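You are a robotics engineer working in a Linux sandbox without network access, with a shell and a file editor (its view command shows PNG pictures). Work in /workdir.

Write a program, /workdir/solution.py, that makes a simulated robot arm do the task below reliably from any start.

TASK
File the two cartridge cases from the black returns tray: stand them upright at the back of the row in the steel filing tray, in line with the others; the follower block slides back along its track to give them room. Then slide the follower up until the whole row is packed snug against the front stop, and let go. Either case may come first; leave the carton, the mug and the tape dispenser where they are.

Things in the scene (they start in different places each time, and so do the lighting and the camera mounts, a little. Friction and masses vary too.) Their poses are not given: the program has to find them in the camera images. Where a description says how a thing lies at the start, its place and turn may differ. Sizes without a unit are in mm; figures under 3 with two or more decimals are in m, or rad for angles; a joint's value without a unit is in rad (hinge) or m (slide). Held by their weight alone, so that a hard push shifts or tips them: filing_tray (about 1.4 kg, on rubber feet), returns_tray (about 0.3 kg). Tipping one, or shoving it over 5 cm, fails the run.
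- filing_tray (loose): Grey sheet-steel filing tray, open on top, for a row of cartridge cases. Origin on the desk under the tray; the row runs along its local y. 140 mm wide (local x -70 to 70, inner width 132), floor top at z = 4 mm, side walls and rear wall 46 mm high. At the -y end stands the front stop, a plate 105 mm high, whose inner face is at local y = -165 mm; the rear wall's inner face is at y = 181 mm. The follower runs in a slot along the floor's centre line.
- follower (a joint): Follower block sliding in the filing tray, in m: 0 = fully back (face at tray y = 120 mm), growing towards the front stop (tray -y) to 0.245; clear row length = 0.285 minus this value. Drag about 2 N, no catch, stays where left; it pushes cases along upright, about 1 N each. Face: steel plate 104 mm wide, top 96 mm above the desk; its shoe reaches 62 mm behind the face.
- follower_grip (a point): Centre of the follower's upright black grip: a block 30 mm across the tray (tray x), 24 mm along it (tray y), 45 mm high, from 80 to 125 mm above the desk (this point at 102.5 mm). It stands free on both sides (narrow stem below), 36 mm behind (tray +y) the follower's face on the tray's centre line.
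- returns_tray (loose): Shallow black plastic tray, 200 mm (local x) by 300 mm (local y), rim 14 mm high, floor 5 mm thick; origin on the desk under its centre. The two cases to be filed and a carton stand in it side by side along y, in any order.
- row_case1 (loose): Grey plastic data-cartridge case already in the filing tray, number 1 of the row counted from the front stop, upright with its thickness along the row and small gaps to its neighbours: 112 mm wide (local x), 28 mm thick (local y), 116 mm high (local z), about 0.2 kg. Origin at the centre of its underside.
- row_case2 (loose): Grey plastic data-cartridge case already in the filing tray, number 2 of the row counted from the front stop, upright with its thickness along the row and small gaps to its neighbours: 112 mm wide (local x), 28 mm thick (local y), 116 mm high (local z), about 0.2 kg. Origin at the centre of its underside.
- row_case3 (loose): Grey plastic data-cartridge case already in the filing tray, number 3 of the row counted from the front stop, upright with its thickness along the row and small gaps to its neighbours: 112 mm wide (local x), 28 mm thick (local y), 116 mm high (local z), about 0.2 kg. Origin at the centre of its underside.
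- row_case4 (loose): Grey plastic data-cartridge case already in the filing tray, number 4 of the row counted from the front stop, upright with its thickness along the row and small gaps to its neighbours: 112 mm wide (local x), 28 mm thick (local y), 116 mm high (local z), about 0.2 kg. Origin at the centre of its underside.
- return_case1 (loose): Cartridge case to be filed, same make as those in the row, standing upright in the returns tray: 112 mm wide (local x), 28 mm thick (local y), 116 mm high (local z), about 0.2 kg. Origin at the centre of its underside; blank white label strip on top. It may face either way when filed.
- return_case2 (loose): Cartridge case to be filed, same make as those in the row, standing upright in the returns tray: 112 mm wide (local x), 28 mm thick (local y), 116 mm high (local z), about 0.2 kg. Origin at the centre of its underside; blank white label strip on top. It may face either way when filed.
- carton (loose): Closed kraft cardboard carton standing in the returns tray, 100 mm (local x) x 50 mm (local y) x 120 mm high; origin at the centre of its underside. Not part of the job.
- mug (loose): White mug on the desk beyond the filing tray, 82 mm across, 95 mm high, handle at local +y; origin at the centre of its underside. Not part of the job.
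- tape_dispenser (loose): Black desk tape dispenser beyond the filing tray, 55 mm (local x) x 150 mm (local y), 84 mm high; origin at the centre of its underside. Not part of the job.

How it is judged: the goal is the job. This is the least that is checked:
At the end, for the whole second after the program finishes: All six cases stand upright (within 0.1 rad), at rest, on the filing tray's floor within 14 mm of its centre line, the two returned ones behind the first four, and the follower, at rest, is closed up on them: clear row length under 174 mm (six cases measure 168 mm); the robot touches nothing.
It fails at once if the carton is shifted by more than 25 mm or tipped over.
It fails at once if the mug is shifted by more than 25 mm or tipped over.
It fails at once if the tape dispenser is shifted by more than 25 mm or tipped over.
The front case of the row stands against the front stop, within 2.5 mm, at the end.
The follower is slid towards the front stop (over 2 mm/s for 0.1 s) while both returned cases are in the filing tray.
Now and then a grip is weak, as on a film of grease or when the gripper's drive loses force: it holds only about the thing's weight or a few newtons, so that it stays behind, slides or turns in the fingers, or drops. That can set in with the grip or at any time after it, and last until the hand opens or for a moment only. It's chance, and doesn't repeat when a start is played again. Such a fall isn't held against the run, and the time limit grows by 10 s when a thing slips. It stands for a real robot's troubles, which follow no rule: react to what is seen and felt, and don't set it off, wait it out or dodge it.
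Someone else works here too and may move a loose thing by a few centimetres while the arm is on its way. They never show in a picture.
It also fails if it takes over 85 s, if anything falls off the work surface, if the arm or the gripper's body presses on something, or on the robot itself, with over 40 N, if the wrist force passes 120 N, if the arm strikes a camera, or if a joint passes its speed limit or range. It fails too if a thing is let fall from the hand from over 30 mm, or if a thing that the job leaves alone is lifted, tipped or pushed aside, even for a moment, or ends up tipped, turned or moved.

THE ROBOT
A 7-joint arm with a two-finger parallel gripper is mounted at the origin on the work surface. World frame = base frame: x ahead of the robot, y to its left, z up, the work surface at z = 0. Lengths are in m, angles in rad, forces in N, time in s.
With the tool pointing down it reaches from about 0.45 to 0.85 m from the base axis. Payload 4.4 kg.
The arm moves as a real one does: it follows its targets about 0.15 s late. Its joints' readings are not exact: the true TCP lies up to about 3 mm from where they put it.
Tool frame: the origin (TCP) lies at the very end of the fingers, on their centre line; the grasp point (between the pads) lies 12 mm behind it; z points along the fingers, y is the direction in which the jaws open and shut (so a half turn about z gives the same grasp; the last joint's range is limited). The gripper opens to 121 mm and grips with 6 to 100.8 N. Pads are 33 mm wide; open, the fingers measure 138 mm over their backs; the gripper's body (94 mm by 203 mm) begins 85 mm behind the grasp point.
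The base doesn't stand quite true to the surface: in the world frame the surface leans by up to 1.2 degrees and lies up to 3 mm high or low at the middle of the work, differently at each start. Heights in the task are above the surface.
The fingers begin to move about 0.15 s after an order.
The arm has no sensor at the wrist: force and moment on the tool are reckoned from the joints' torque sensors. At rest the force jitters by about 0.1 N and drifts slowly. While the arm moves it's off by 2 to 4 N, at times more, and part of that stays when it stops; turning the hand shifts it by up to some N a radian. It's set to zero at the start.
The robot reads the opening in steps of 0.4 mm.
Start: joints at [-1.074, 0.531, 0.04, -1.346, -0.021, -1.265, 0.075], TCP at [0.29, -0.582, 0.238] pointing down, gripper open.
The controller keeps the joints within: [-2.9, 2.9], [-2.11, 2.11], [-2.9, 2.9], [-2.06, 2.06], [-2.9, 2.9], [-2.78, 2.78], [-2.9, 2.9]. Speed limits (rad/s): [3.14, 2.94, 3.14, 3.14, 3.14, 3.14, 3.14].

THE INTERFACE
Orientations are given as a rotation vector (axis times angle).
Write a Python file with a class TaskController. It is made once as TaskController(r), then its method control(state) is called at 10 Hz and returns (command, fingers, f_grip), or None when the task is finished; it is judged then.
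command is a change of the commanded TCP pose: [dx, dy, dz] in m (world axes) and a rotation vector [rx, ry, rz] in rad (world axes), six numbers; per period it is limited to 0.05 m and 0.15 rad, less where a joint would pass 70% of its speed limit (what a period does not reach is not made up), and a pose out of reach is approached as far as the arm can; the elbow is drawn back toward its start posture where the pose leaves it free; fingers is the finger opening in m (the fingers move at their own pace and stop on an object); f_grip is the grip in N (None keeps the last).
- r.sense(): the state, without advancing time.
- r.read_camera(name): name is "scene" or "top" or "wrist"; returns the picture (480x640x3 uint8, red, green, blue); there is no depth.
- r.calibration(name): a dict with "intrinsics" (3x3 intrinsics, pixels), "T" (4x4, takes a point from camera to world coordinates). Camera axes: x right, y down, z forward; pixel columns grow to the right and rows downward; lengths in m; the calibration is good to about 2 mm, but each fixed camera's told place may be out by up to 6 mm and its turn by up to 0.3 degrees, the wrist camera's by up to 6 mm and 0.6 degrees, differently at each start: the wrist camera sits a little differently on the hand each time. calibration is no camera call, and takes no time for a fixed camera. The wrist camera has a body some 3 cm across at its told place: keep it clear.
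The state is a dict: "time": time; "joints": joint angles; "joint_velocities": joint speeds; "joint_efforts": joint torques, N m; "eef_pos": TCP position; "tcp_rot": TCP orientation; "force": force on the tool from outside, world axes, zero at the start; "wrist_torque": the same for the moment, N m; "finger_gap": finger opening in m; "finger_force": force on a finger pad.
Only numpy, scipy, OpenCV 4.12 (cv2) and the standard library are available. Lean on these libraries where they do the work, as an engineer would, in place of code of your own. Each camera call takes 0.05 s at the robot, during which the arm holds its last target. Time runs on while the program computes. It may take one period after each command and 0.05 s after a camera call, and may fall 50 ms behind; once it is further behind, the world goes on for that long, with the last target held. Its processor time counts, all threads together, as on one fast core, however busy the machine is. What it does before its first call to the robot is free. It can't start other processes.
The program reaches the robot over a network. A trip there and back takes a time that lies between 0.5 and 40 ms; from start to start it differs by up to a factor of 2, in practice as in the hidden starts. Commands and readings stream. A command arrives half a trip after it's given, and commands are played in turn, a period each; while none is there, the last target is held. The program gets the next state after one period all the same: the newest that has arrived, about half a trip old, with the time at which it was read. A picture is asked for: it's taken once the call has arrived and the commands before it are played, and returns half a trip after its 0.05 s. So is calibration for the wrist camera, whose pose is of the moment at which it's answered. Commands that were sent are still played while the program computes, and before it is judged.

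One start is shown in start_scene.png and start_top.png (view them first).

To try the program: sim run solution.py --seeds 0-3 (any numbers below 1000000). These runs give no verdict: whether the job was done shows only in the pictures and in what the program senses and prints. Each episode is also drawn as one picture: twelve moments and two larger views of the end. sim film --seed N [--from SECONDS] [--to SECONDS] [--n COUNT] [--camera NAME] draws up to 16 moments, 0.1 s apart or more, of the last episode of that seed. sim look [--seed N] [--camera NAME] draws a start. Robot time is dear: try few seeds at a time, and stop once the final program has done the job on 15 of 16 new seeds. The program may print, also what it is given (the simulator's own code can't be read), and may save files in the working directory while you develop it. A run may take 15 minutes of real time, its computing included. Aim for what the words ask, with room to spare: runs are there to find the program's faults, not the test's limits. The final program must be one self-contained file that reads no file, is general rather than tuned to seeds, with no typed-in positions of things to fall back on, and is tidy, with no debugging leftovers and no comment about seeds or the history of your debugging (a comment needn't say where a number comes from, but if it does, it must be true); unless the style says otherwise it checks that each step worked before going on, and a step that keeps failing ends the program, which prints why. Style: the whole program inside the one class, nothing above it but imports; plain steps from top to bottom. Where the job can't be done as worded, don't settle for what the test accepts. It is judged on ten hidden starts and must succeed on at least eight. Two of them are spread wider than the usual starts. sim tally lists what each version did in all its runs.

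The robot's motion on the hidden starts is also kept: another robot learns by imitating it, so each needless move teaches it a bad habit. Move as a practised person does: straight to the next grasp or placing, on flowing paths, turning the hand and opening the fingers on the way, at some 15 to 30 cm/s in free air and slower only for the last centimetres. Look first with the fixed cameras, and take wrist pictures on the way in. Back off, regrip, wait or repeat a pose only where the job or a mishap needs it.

View /workdir/start_scene.png

View /workdir/start_top.png

```bash
cd /workdir; ls -la; sim --help; sim run --help; sim look --help; sim film --help; nproc; python3 -c "import cv2,scipy,numpy;print(cv2.__version__,scipy.__version__,numpy.__version__)"
```

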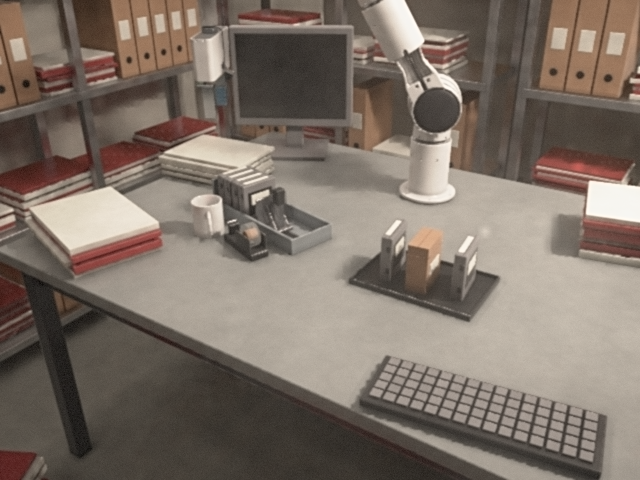

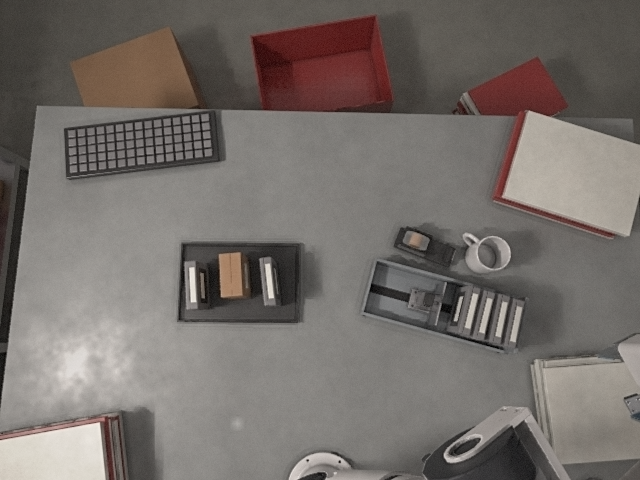

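```text
total 832
drwxr-xr-x  3 agent agent   4096 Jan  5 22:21 .
drwxr-xr-x 23 root  root    4096 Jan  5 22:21 ..
drwxr-xr-x  2 agent agent   4096 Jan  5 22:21 pics
-rw-r--r--  1 agent agent 432911 Jan  1  1970 start_scene.png
-rw-r--r--  1 agent agent 402860 Jan  1  1970 start_top.png
usage: sim [-h] {run,look,film,tally} ...

positional arguments:
  {run,look,film,tally}

options:
  -h, --help            show this help message and exit
usage: sim run [-h] [--seeds SEEDS] [--film] program

positional arguments:
  program

options:
  -h, --help     show this help message and exit
  --seeds SEEDS
  --film
usage: sim look [-h] [--seed SEED] [--camera CAMERA]

options:
  -h, --help       show this help message and exit
  --seed SEED
  --camera CAMERA
usage: sim film [-h] [--seed SEED] [--from START] [--to STOP] [--n N]
                [--camera CAMERA]

options:
  -h, --help       show this help message and exit
  --seed SEED
  --from START
  --to STOP
  --n N
  --camera CAMERA
4
4.12.0 1.16.1 2.3.5
```

```bash
cd /workdir; mkdir -p d; cat > probe.py <<'E'
import numpy as np, cv2, pickle, os, time
class TaskController:
    def __init__(s,r):
        s.r=r
    def control(s,st):
        r=s.r
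        d={n:(r.read_camera(n),r.calibration(n)) for n in ('top','scene','wrist')}
        np.set_printoptions(precision=4,suppress=True)
        k=len(os.listdir('/workdir/d'))
        tag='%08x'%(hash(d['top'][1]['T'].tobytes())&0xffffffff) if hasattr(d['top'][1]['T'],'tobytes') else str(k)
        print(tag,st)
        for n in d: print(n,d[n][1])
        pickle.dump((d,st),open('/workdir/d/%s.pkl'%tag,'wb'))
        return None
E
time sim run probe.py --seeds 0-1; ls d pics
```

```text
seed 0: ran (1.61 s)
  peaks (forces smoothed over 0.04 s; joint_speed as a share of its limit): {'wrist_N': 0.02, 'joint_speed': 0.0}
  printed:
    5e83dcb2 {'time': 0.0, 'joints': array([-1.0737,  0.5312,  0.0404, -1.3465, -0.0213, -1.2651,  0.0754]), 'joint_velocities': array([-0.0031, -0.0013, -0.0024, -0.0002,  0.0016,  0.0044,  0.0004]), 'joint_efforts': array([ -0.302 , -49.5098,  -2.1886,  16.8026,  -1.0538,   0.0234,
             0.0122]), 'eef_pos': array([ 0.2901, -0.5813,  0.2382]), 'tcp_rot': array([-2.6714,  1.6524,  0.0009]), 'force': array([0., 0., 0.]), 'wrist_torque': array([-0.0035, -0.0022, -0.0052]), 'finger_force': 0.0, 'finger_gap': 0.121128}
    top {'intrinsics': array([[485.4687,   0.    , 324.3088],
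           [  0.    , 485.4687, 241.7157],
           [  0.    ,   0.    ,   1.    ]]), 'T': array([[-0.0073, -0.9892,  0.1461,  0.4262],
           [-0.9999,  0.0086,  0.0081, -0.0127],
           [-0.0092, -0.146 , -0.9892,  1.219 ],
           [ 0.    ,  0.    ,  0.    ,  1.    ]])}
    scene {'intrinsics': array([[628.5275,   0.    , 319.2297],
           [  0.    , 628.5275, 248.6219],
           [  0.    ,   0.    ,   1.    ]]), 'T': array([[-0.5523,  0.3964, -0.7333,  1.6632],
           [ 0.8334,  0.2817, -0.4754,  0.7177],
           [ 0.0181, -0.8738, -0.486 ,  0.8023],
           [ 0.    ,  0.    ,  0.    ,  1.    ]])}
    wrist {'intrinsics': array([[531.0175,   0.    , 328.1187],
           [  0.    , 531.0175, 232.0987],
           [  0.    ,   0.    ,   1.    ]]), 'T': array([[-0.8946, -0.4356, -0.0994,  0.3177],
           [-0.4468,  0.872 ,  0.2   , -0.6494],
           [-0.0004,  0.2234, -0.9747,  0.4484],
           [ 0.    ,  0.    ,  0.    ,  1.    ]])}
seed 1: ran (1.61 s)
  peaks (forces smoothed over 0.04 s; joint_speed as a share of its limit): {'wrist_N': 0.03, 'joint_speed': 0.0}
  printed:
    cafab058 {'time': 0.0, 'joints': array([-1.0737,  0.5312,  0.0404, -1.3465, -0.0213, -1.265 ,  0.0754]), 'joint_velocities': array([-0.0028, -0.0002,  0.0033,  0.0028,  0.002 ,  0.0019,  0.0012]), 'joint_efforts': array([  0.6512, -49.6154,  -1.8082,  16.7882,  -0.9586,   0.0185,
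             0.0123]), 'eef_pos': array([ 0.2901, -0.5813,  0.2382]), 'tcp_rot': array([-2.6714,  1.6524,  0.0009]), 'force': array([0., 0., 0.]), 'wrist_torque': array([ 0.0052, -0.0118,  0.0035]), 'finger_force': 0.0, 'finger_gap': 0.121128}
    top {'intrinsics': array([[485.4687,   0.    , 324.3088],
           [  0.    , 485.4687, 241.7157],
           [  0.    ,   0.    ,   1.    ]]), 'T': array([[-0.02  , -0.9901,  0.1388,  0.4288],
           [-0.9998,  0.0201, -0.0004,  0.0128],
           [-0.0024, -0.1388, -0.9903,  1.2401],
           [ 0.    ,  0.    ,  0.    ,  1.    ]])}
    scene {'intrinsics': array([[628.5275,   0.    , 319.2297],
           [  0.    , 628.5275, 248.6219],
           [  0.    ,   0.    ,   1.    ]]), 'T': array([[-0.5361,  0.3782, -0.7547,  1.678 ],
           [ 0.844 ,  0.2568, -0.4708,  0.706 ],
           [ 0.0158, -0.8894, -0.4569,  0.7348],
           [ 0.    ,  0.    ,  0.    ,  1.    ]])}
    wrist {'intrinsics': array([[531.0175,   0.    , 328.1187],
           [  0.    , 531.0175, 232.0987],
           [  0.    ,   0.    ,   1.    ]]), 'T': array([[-0.8946, -0.4356, -0.0994,  0.3177],
           [-0.4468,  0.872 ,  0.2   , -0.6495],
           [-0.0004,  0.2234, -0.9747,  0.4484],
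           [ 0.    ,  0.    ,  0.    ,  1.    ]])}
2 run
d:
5e83dcb2.pkl
cafab058.pkl

pics:

real	0m2.750s
user	0m0.024s
sys	0m0.003s
```

```bash
cd /workdir; mv d/5e83dcb2.pkl d/s0.pkl; mv d/cafab058.pkl d/s1.pkl; sim run probe.py --seeds 2-15 > log; grep -E "^seed|'time'" log | awk '/^seed/{s=$2;sub(":","",s)} /time/{print "mv d/"$1".pkl d/s"s".pkl"}' | sh; ls d
cat > m.py <<'E'
import pickle,cv2,numpy as np
T=[];S=[]
for i in range(16):
    d,st=pickle.load(open(f'd/s{i}.pkl','rb'))
    T.append(d['top'][0][170:420,110:590]);S.append(d['scene'][0][110:360,100:580])
for n,L in(('t',T),('s',S)):
    cv2.imwrite(f'pics/{n}.png',np.vstack([np.hstack(L[i:i+4]) for i in range(0,16,4)])[...,::-1])
d,st=pickle.load(open(f'd/s0.pkl','rb'))
cv2.imwrite('pics/w.png',d['wrist'][0][...,::-1])
cv2.imwrite('pics/z.png',np.vstack([cv2.resize(d['top'][0][200:380,160:560,::-1],None,fx=4,fy=4,interpolation=cv2.INTER_CUBIC),cv2.resize(d['scene'][0][150:330,140:540,::-1],None,fx=4,fy=4,interpolation=cv2.INTER_CUBIC)]))
E
python3 m.py
```

View /workdir/pics/t.png

View /workdir/pics/s.png

View /workdir/pics/z.png

View /workdir/pics/w.png

```text
s0.pkl
s1.pkl
s10.pkl
s11.pkl
s12.pkl
s13.pkl
s14.pkl
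s15.pkl
s2.pkl
s3.pkl
s4.pkl
s5.pkl
s6.pkl
s7.pkl
s8.pkl
s9.pkl
```

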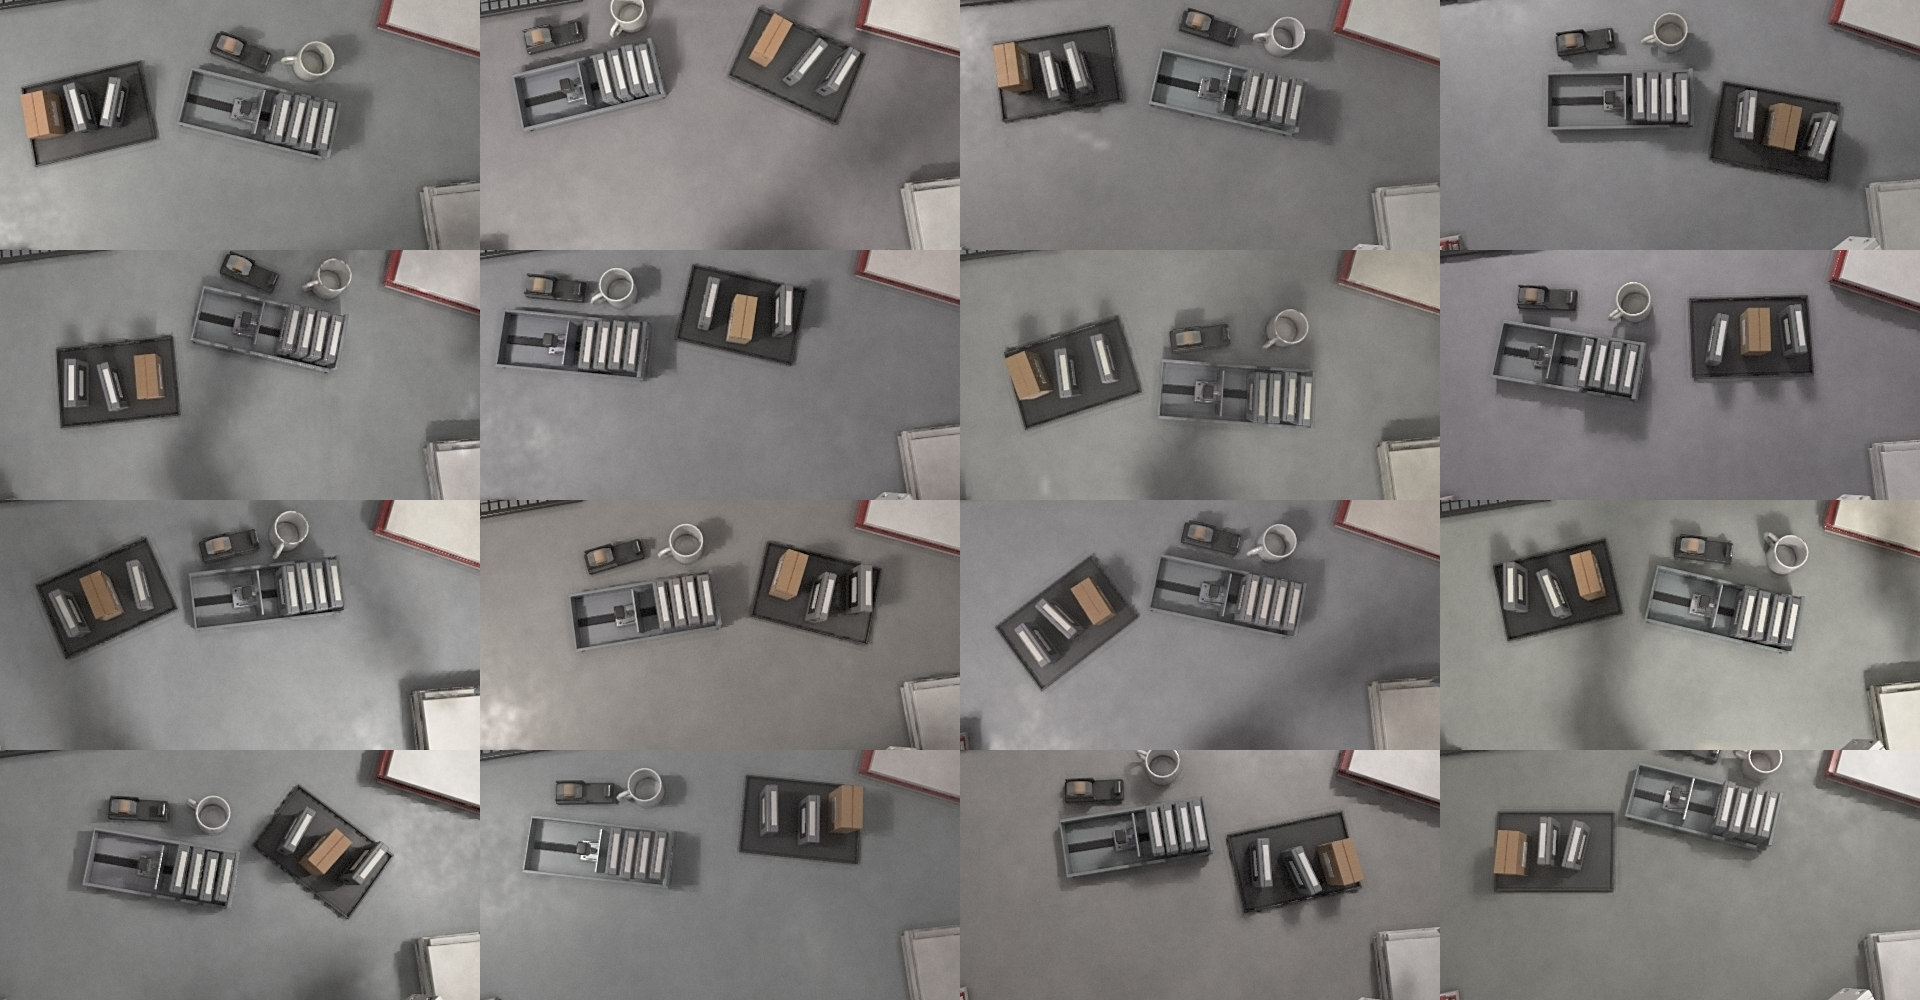

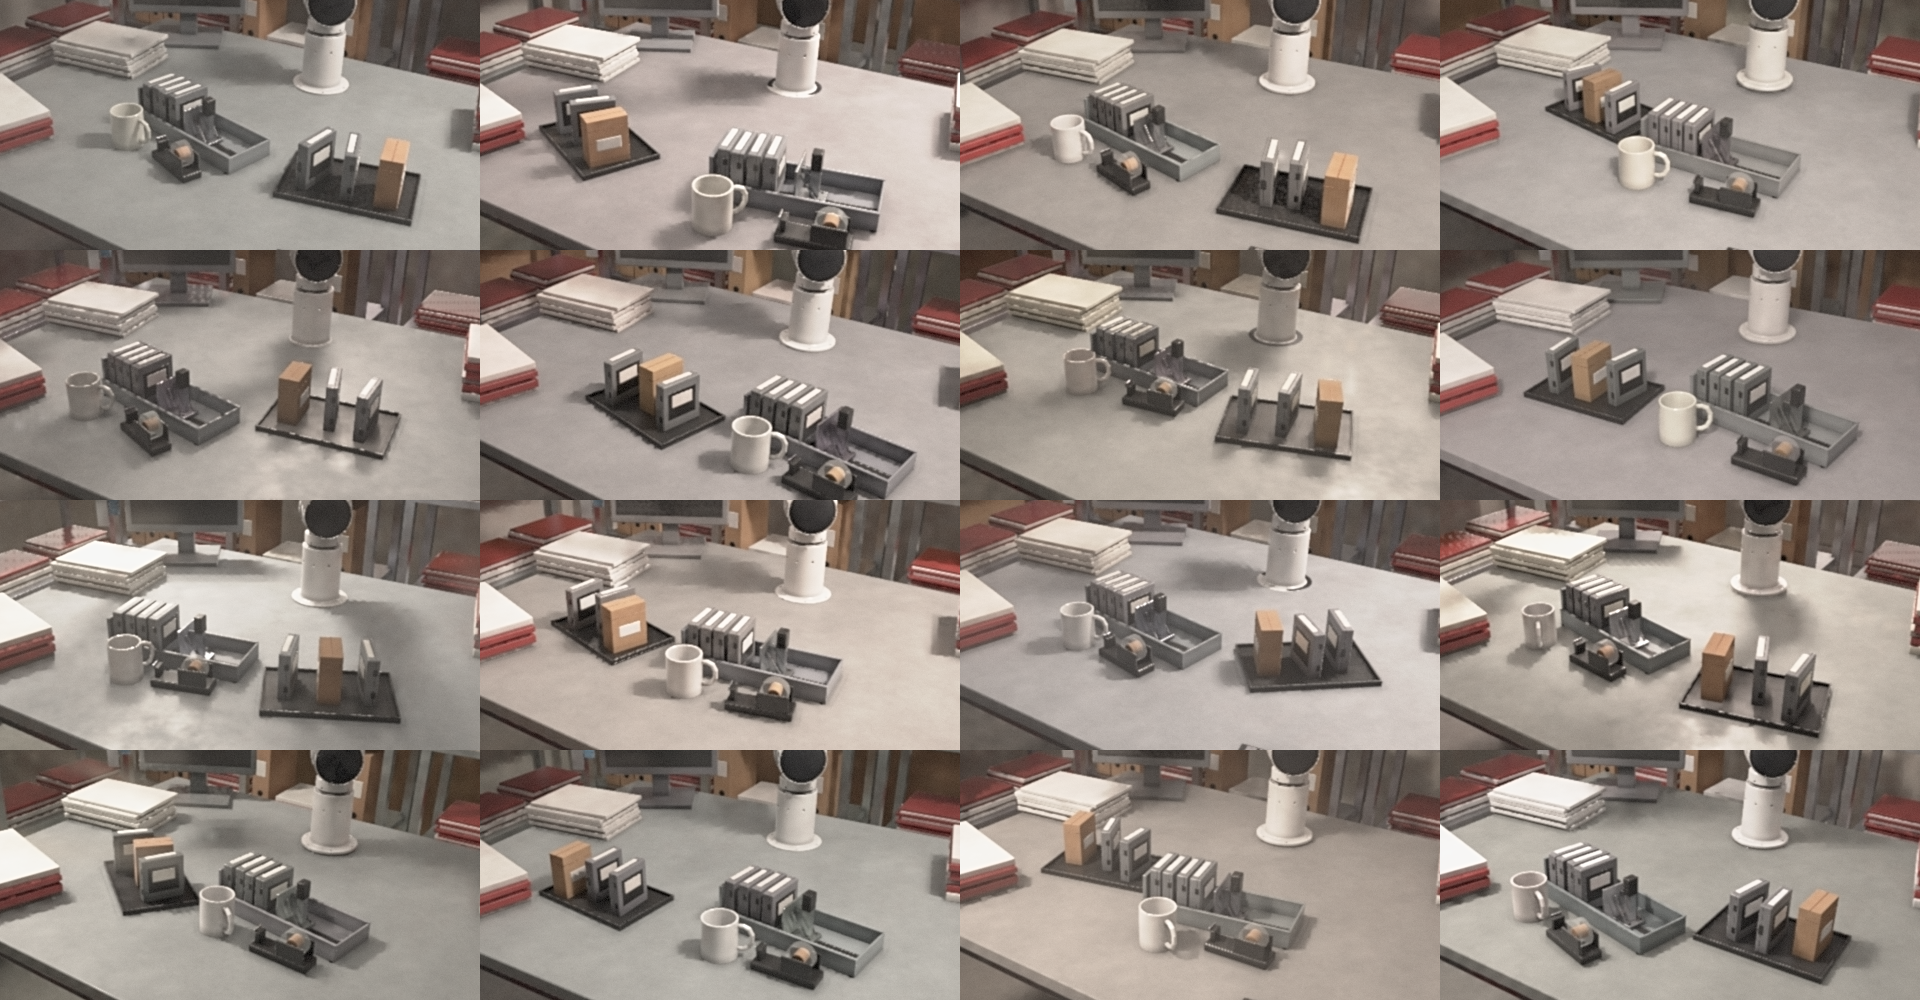

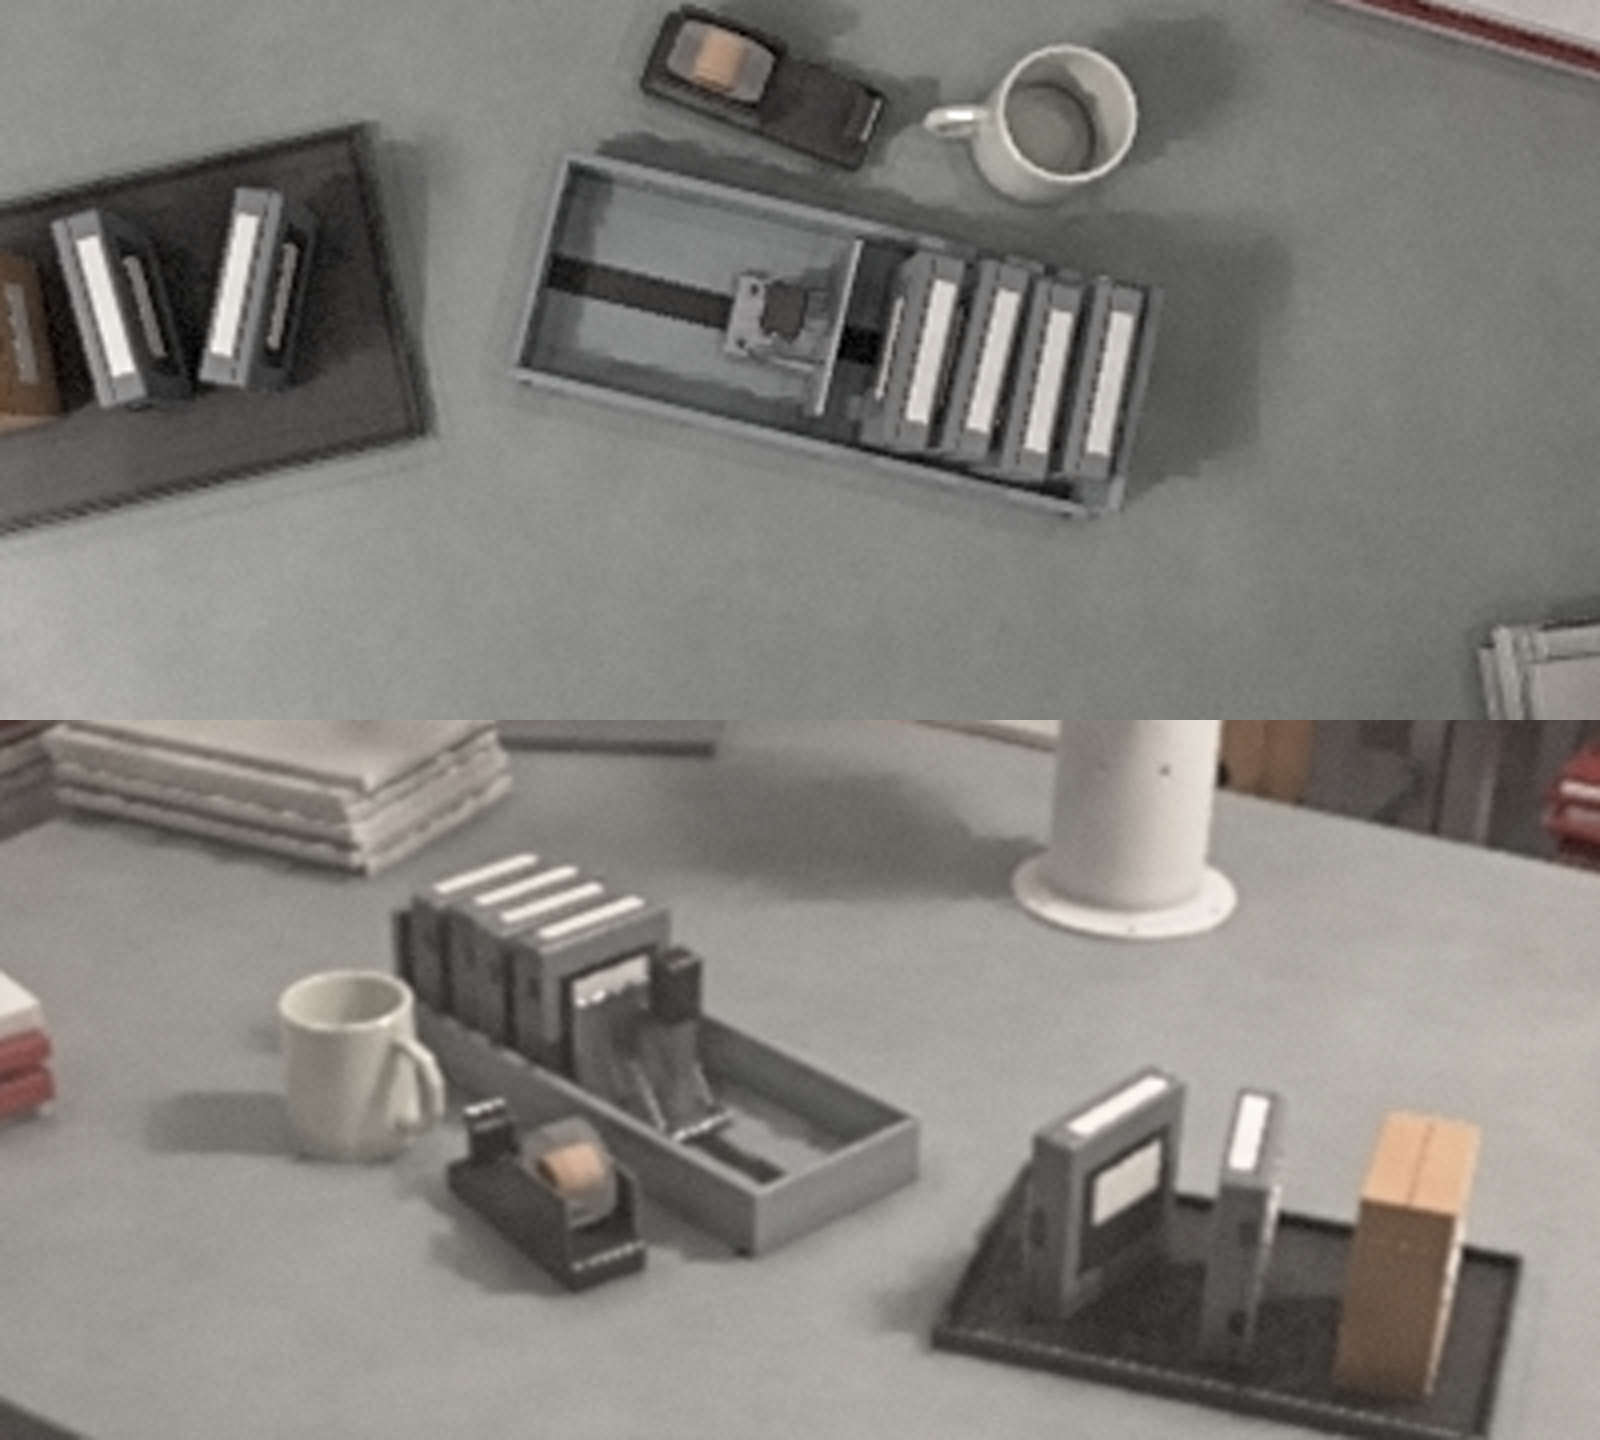

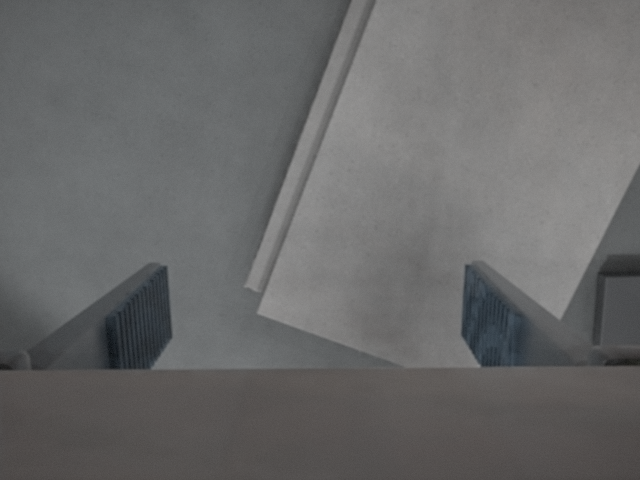

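```bash
cd /workdir; cat > u.py <<'E'
import pickle,cv2,numpy as np
from scipy.spatial.transform import Rotation as Rot
np.set_printoptions(precision=4,suppress=True,linewidth=160)
def load(i): return pickle.load(open(f'/workdir/d/s{i}.pkl','rb'))
def rect(img,K,T,z,c,yaw,w,h,res):
    # cols: local -y, rows: local -x
    ex=np.array([np.cos(yaw),np.sin(yaw),0]);ey=np.array([-ex[1],ex[0],0])
    o=np.array([c[0],c[1],z])+ey*w/2+ex*h/2
    P=K@np.linalg.inv(T)[:3]
    H=P@np.array([np.r_[-ey*res,0],np.r_[-ex*res,0],np.r_[o,1]]).T
    return cv2.warpPerspective(img,H,(int(w/res),int(h/res)),flags=cv2.INTER_CUBIC|cv2.WARP_INVERSE_MAP)
def grid(L,n):
    L=list(L)
    while len(L)%n: L.append(L[0]*0)
    return np.vstack([np.hstack(L[i:i+n]) for i in range(0,len(L),n)])
def save(n,im): cv2.imwrite(f'/workdir/pics/{n}.png',im[...,::-1] if im.ndim==3 else im)
E
python3 -c "
from u import *
save('w',grid([load(i)[0]['wrist'][0][220:400] for i in range(16)],3))
save('z',grid([cv2.resize(load(i)[0]['top'][0][190:340,130:490],None,fx=2.7,fy=2.7,interpolation=cv2.INTER_CUBIC) for i in (13,6,15,5,10,12)],2))
save('f',grid([cv2.resize(cv2.convertScaleAbs(load(i)[0]['wrist'][0][240:390,a:a+150],alpha=2),None,fx=5,fy=5,interpolation=cv2.INTER_CUBIC) for i in (0,3) for a in (60,430)],2))
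d,st=load(0);E=np.eye(4);E[:3,:3]=Rot.from_rotvec(st['tcp_rot']).as_matrix();E[:3,3]=st['eef_pos'];print(E,np.linalg.inv(E)@d['wrist'][1]['T'])
"
```

View /workdir/pics/w.png

View /workdir/pics/z.png

View /workdir/pics/f.png

```text
[[ 0.4465 -0.8948 -0.0002  0.2901]
 [-0.8948 -0.4465  0.0007 -0.5813]
 [-0.0007 -0.0001 -1.      0.2382]
 [ 0.      0.      0.      1.    ]] [[ 0.0003 -0.9749 -0.2226  0.0732]
 [ 1.      0.0004 -0.0002  0.0057]
 [ 0.0003 -0.2226  0.9749 -0.2102]
 [ 0.      0.      0.      1.    ]]
```

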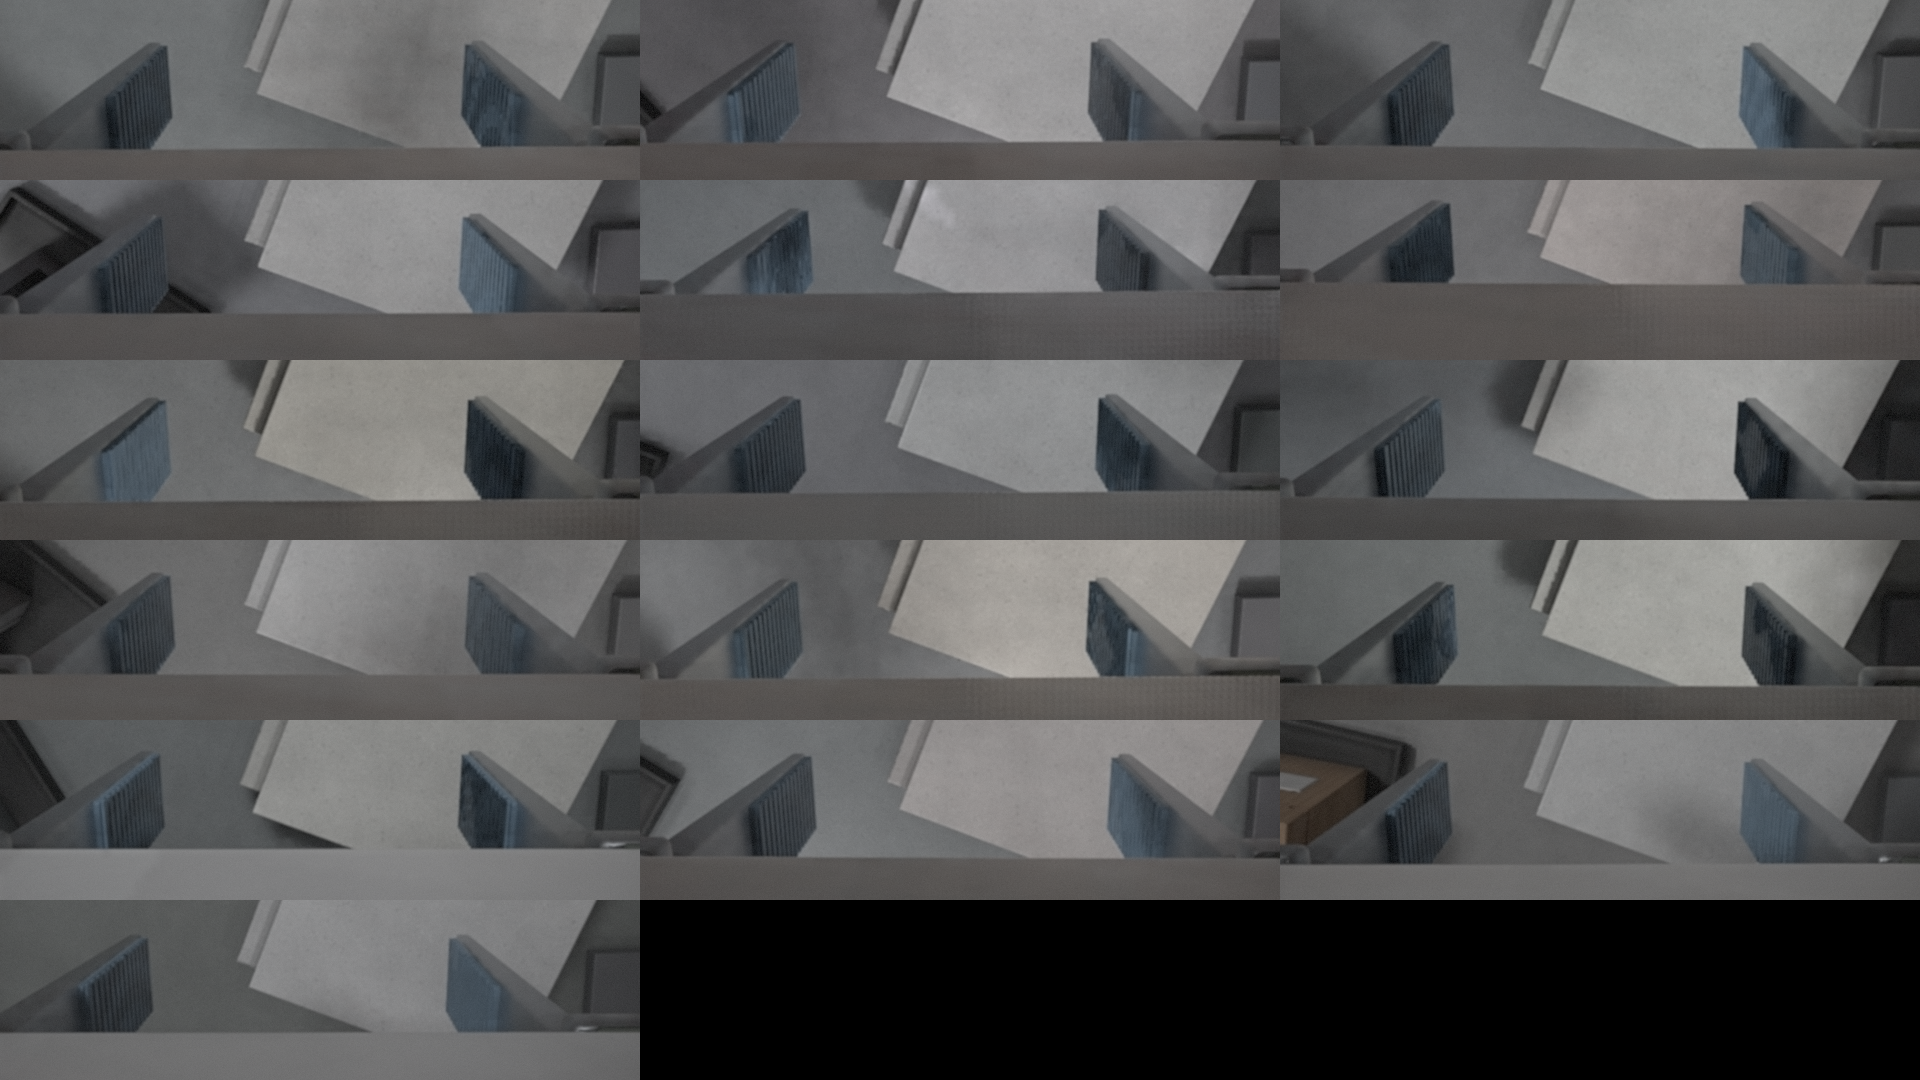

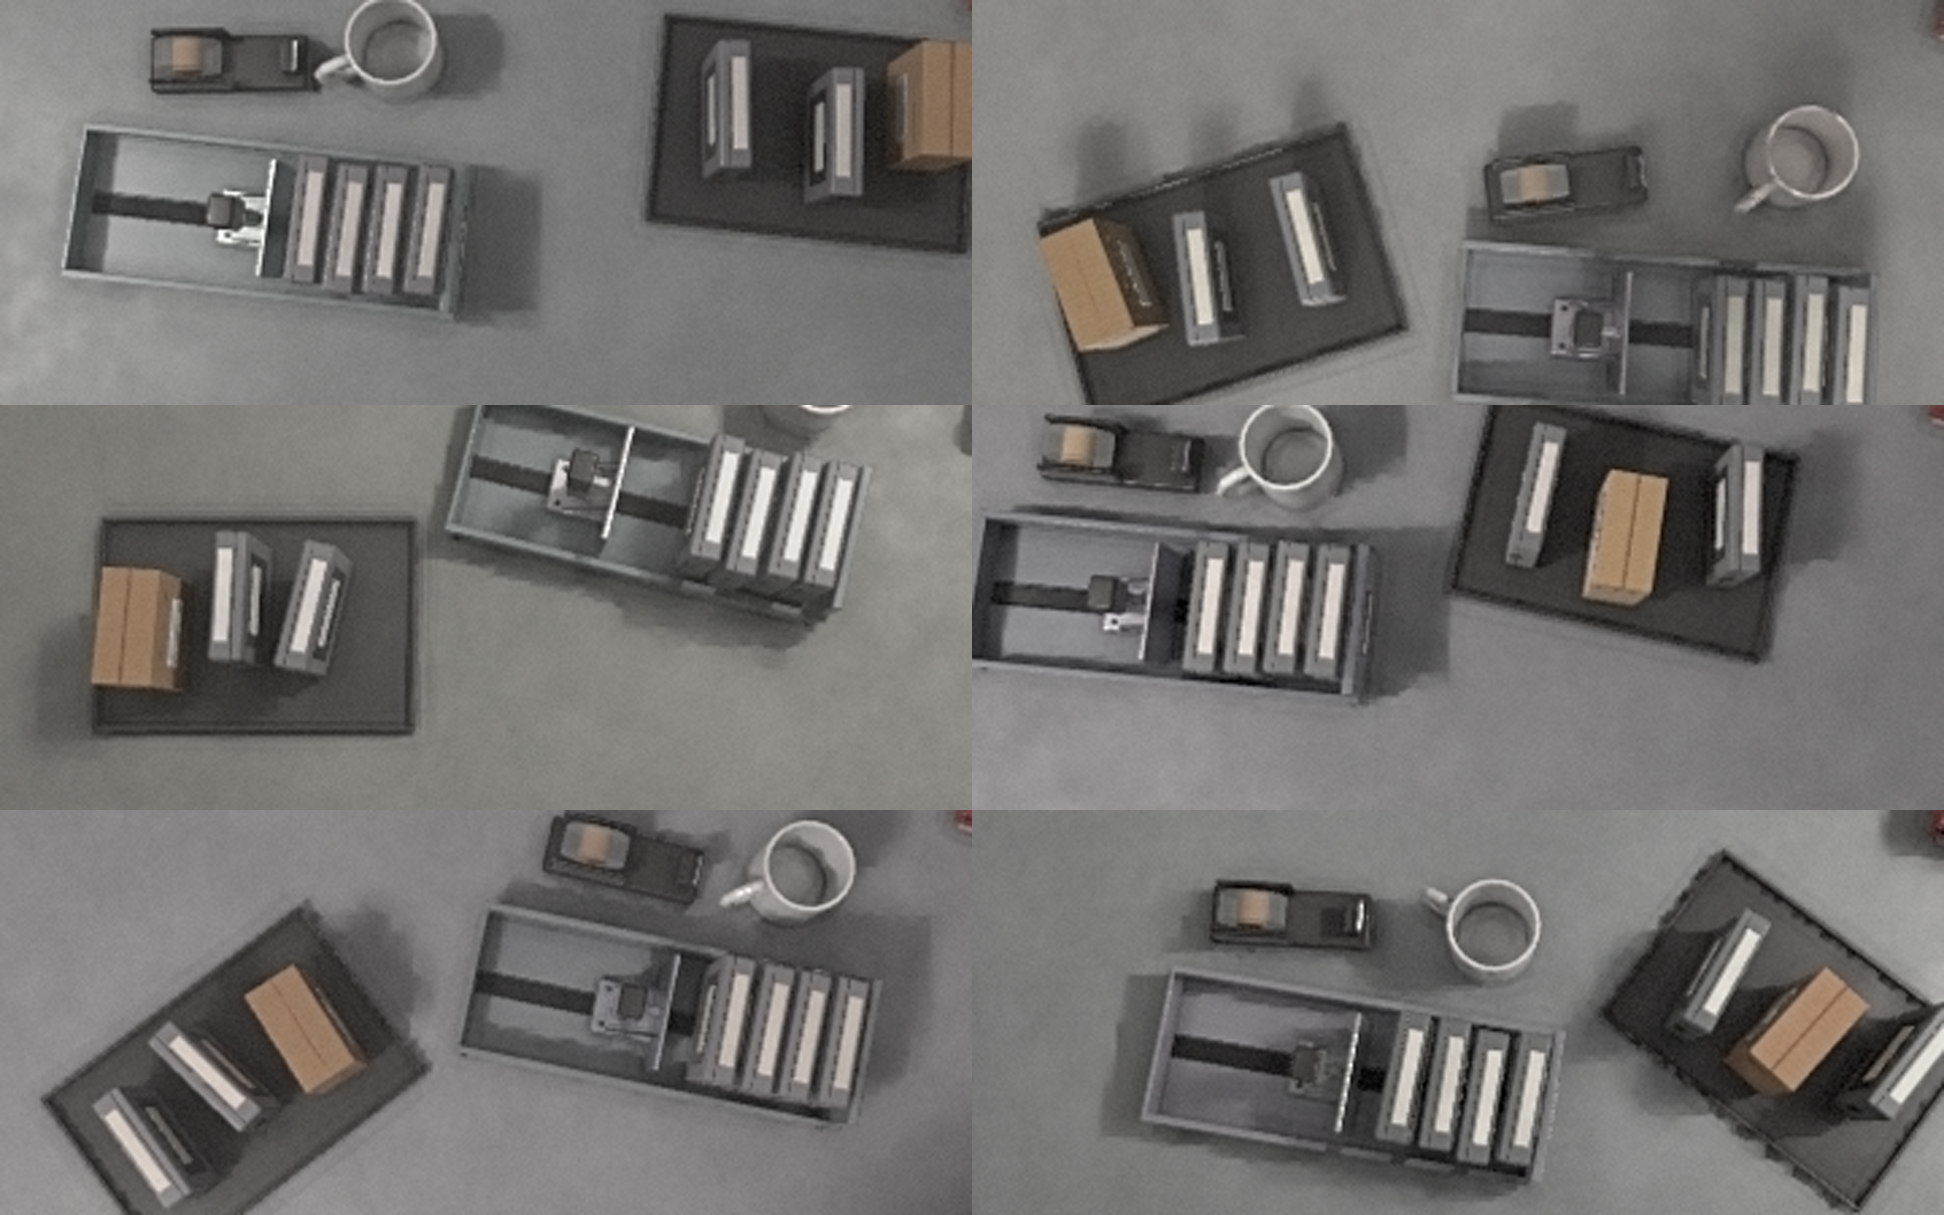

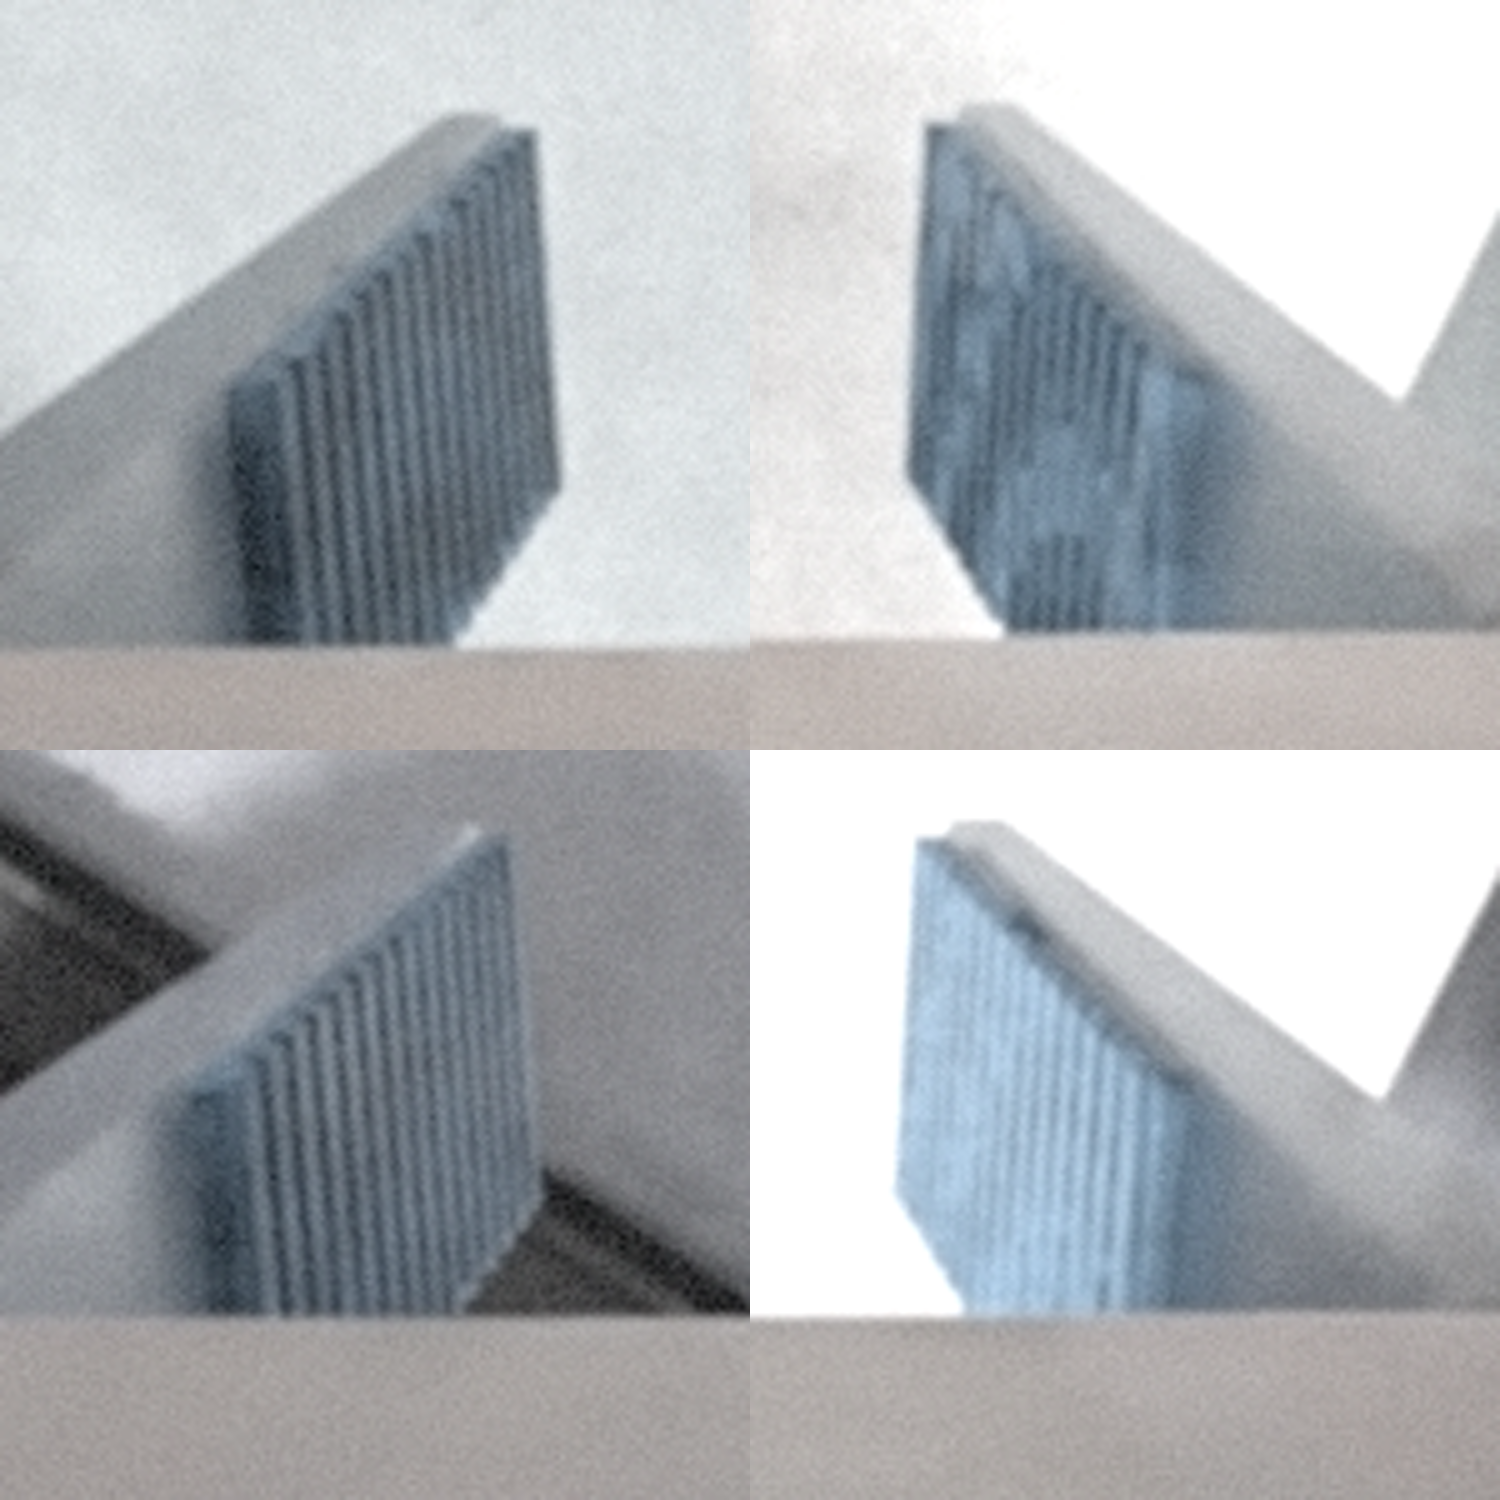

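```bash
cd /workdir; cat > lab.py <<'E'
from u import *
import time
def labels(img,K,T,c,size,yaws,z=0.12,res=0.002):
    g=np.log(img.min(2).astype(np.float32)+10)
    out=[]
    for yaw in yaws:
        a=rect(g,K,T,z,c,yaw,size,size,res)
        sh=lambda m,dx,dy:np.roll(m,(dx,dy),(0,1))
        core=cv2.blur(a,(5,13));fl=cv2.blur(a,(3,13));cap=cv2.blur(a,(5,3))
        ridge=core-np.maximum(sh(fl,0,6),sh(fl,0,-6))
        s=np.minimum(ridge,np.minimum(sh(ridge,13,0),sh(ridge,-13,0)))
        e=np.minimum(sh(cap,18,0)-sh(cap,24,0),sh(cap,-18,0)-sh(cap,-24,0))
        s=np.minimum(s,e*1.5)+0.2*(s+e)
        for i,j in zip(*np.nonzero((s>0.08)&(s==cv2.dilate(s,np.ones((9,9)))))):
            x,y=size/2-i*res,size/2-j*res
            out.append((s[i,j],c[0]+x*np.cos(yaw)-y*np.sin(yaw),c[1]+x*np.sin(yaw)+y*np.cos(yaw),yaw))
    out.sort(reverse=True);keep=[]
    for o in out:
        if all(np.hypot(o[1]-k[1],o[2]-k[2])>0.022 for k in keep):keep.append(o)
    return np.array(keep)
if __name__=='__main__':
  for i in range(16):
    d,st=load(i);im,c=d['top'];t=time.time()
    L=labels(im,c['intrinsics'],c['T'],(.6,0),1.2,np.radians(np.arange(-90,90,6)))
    print(i,round(time.time()-t,2),L[:10,0].round(2))
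    if i in(0,1,13):print(L[:7])
E
python3 lab.py
```

```text
0 0.21 [0.84 0.84 0.84 0.82 0.82 0.82 0.82 0.81 0.8  0.8 ]
[[0.8444 0.8215 0.3229 0.1047]
 [0.8443 0.8516 0.304  0.1047]
 [0.8428 0.8122 0.3923 0.1047]
 [0.8236 0.8147 0.3685 0.1047]
 [0.8226 0.824  0.299  0.1047]
 [0.8187 0.8491 0.3278 0.1047]
 [0.8168 0.8423 0.3734 0.1047]]
1 0.19 [1.   0.91 0.84 0.79 0.79 0.77 0.76 0.75 0.75 0.74]
[[ 0.9969  0.0716 -0.3229 -1.3614]
 [ 0.915   0.1185  0.5049  0.2094]
 [ 0.8355  0.8295  0.3801  0.1047]
 [ 0.7937  0.8363  0.3345  0.1047]
 [ 0.7851  0.5997  0.1553  0.2094]
 [ 0.7725  0.8408  0.3109  0.1047]
 [ 0.7635  0.8227  0.4256  0.1047]]
2 0.21 [0.84 0.77 0.77 0.74 0.74 0.74 0.73 0.73 0.72 0.71]
3 0.21 [0.91 0.76 0.73 0.71 0.67 0.66 0.66 0.64 0.64 0.59]
4 0.2 [0.89 0.85 0.77 0.77 0.76 0.73 0.72 0.72 0.7  0.68]
5 0.21 [0.99 0.88 0.82 0.81 0.81 0.81 0.79 0.76 0.76 0.76]
6 0.18 [0.71 0.69 0.66 0.66 0.66 0.66 0.64 0.63 0.63 0.63]
7 0.21 [0.87 0.86 0.85 0.85 0.84 0.79 0.78 0.75 0.74 0.72]
8 0.22 [0.83 0.79 0.77 0.76 0.75 0.73 0.72 0.72 0.71 0.71]
9 0.19 [0.92 0.89 0.88 0.86 0.81 0.8  0.78 0.78 0.77 0.77]
10 0.2 [0.76 0.74 0.72 0.72 0.72 0.71 0.71 0.71 0.69 0.69]
11 0.21 [0.84 0.84 0.84 0.82 0.81 0.8  0.68 0.66 0.64 0.64]
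12 0.2 [0.88 0.85 0.84 0.83 0.8  0.78 0.78 0.76 0.71 0.68]
13 0.19 [0.67 0.66 0.66 0.65 0.65 0.64 0.6  0.59 0.58 0.58]
[[ 0.6702  0.616  -0.176   0.    ]
 [ 0.6611  0.5107  0.126  -0.1047]
 [ 0.6604  0.8489  0.3298  0.1047]
 [ 0.6546  0.8139  0.3945  0.1047]
 [ 0.6511  0.59   -0.262   0.    ]
 [ 0.6416  0.8207  0.349   0.1047]
 [ 0.6014  0.8421  0.3754  0.1047]]
14 0.21 [0.88 0.84 0.8  0.78 0.77 0.73 0.73 0.73 0.72 0.72]
15 0.21 [0.85 0.77 0.77 0.76 0.7  0.69 0.66 0.61 0.58 0.57]
```

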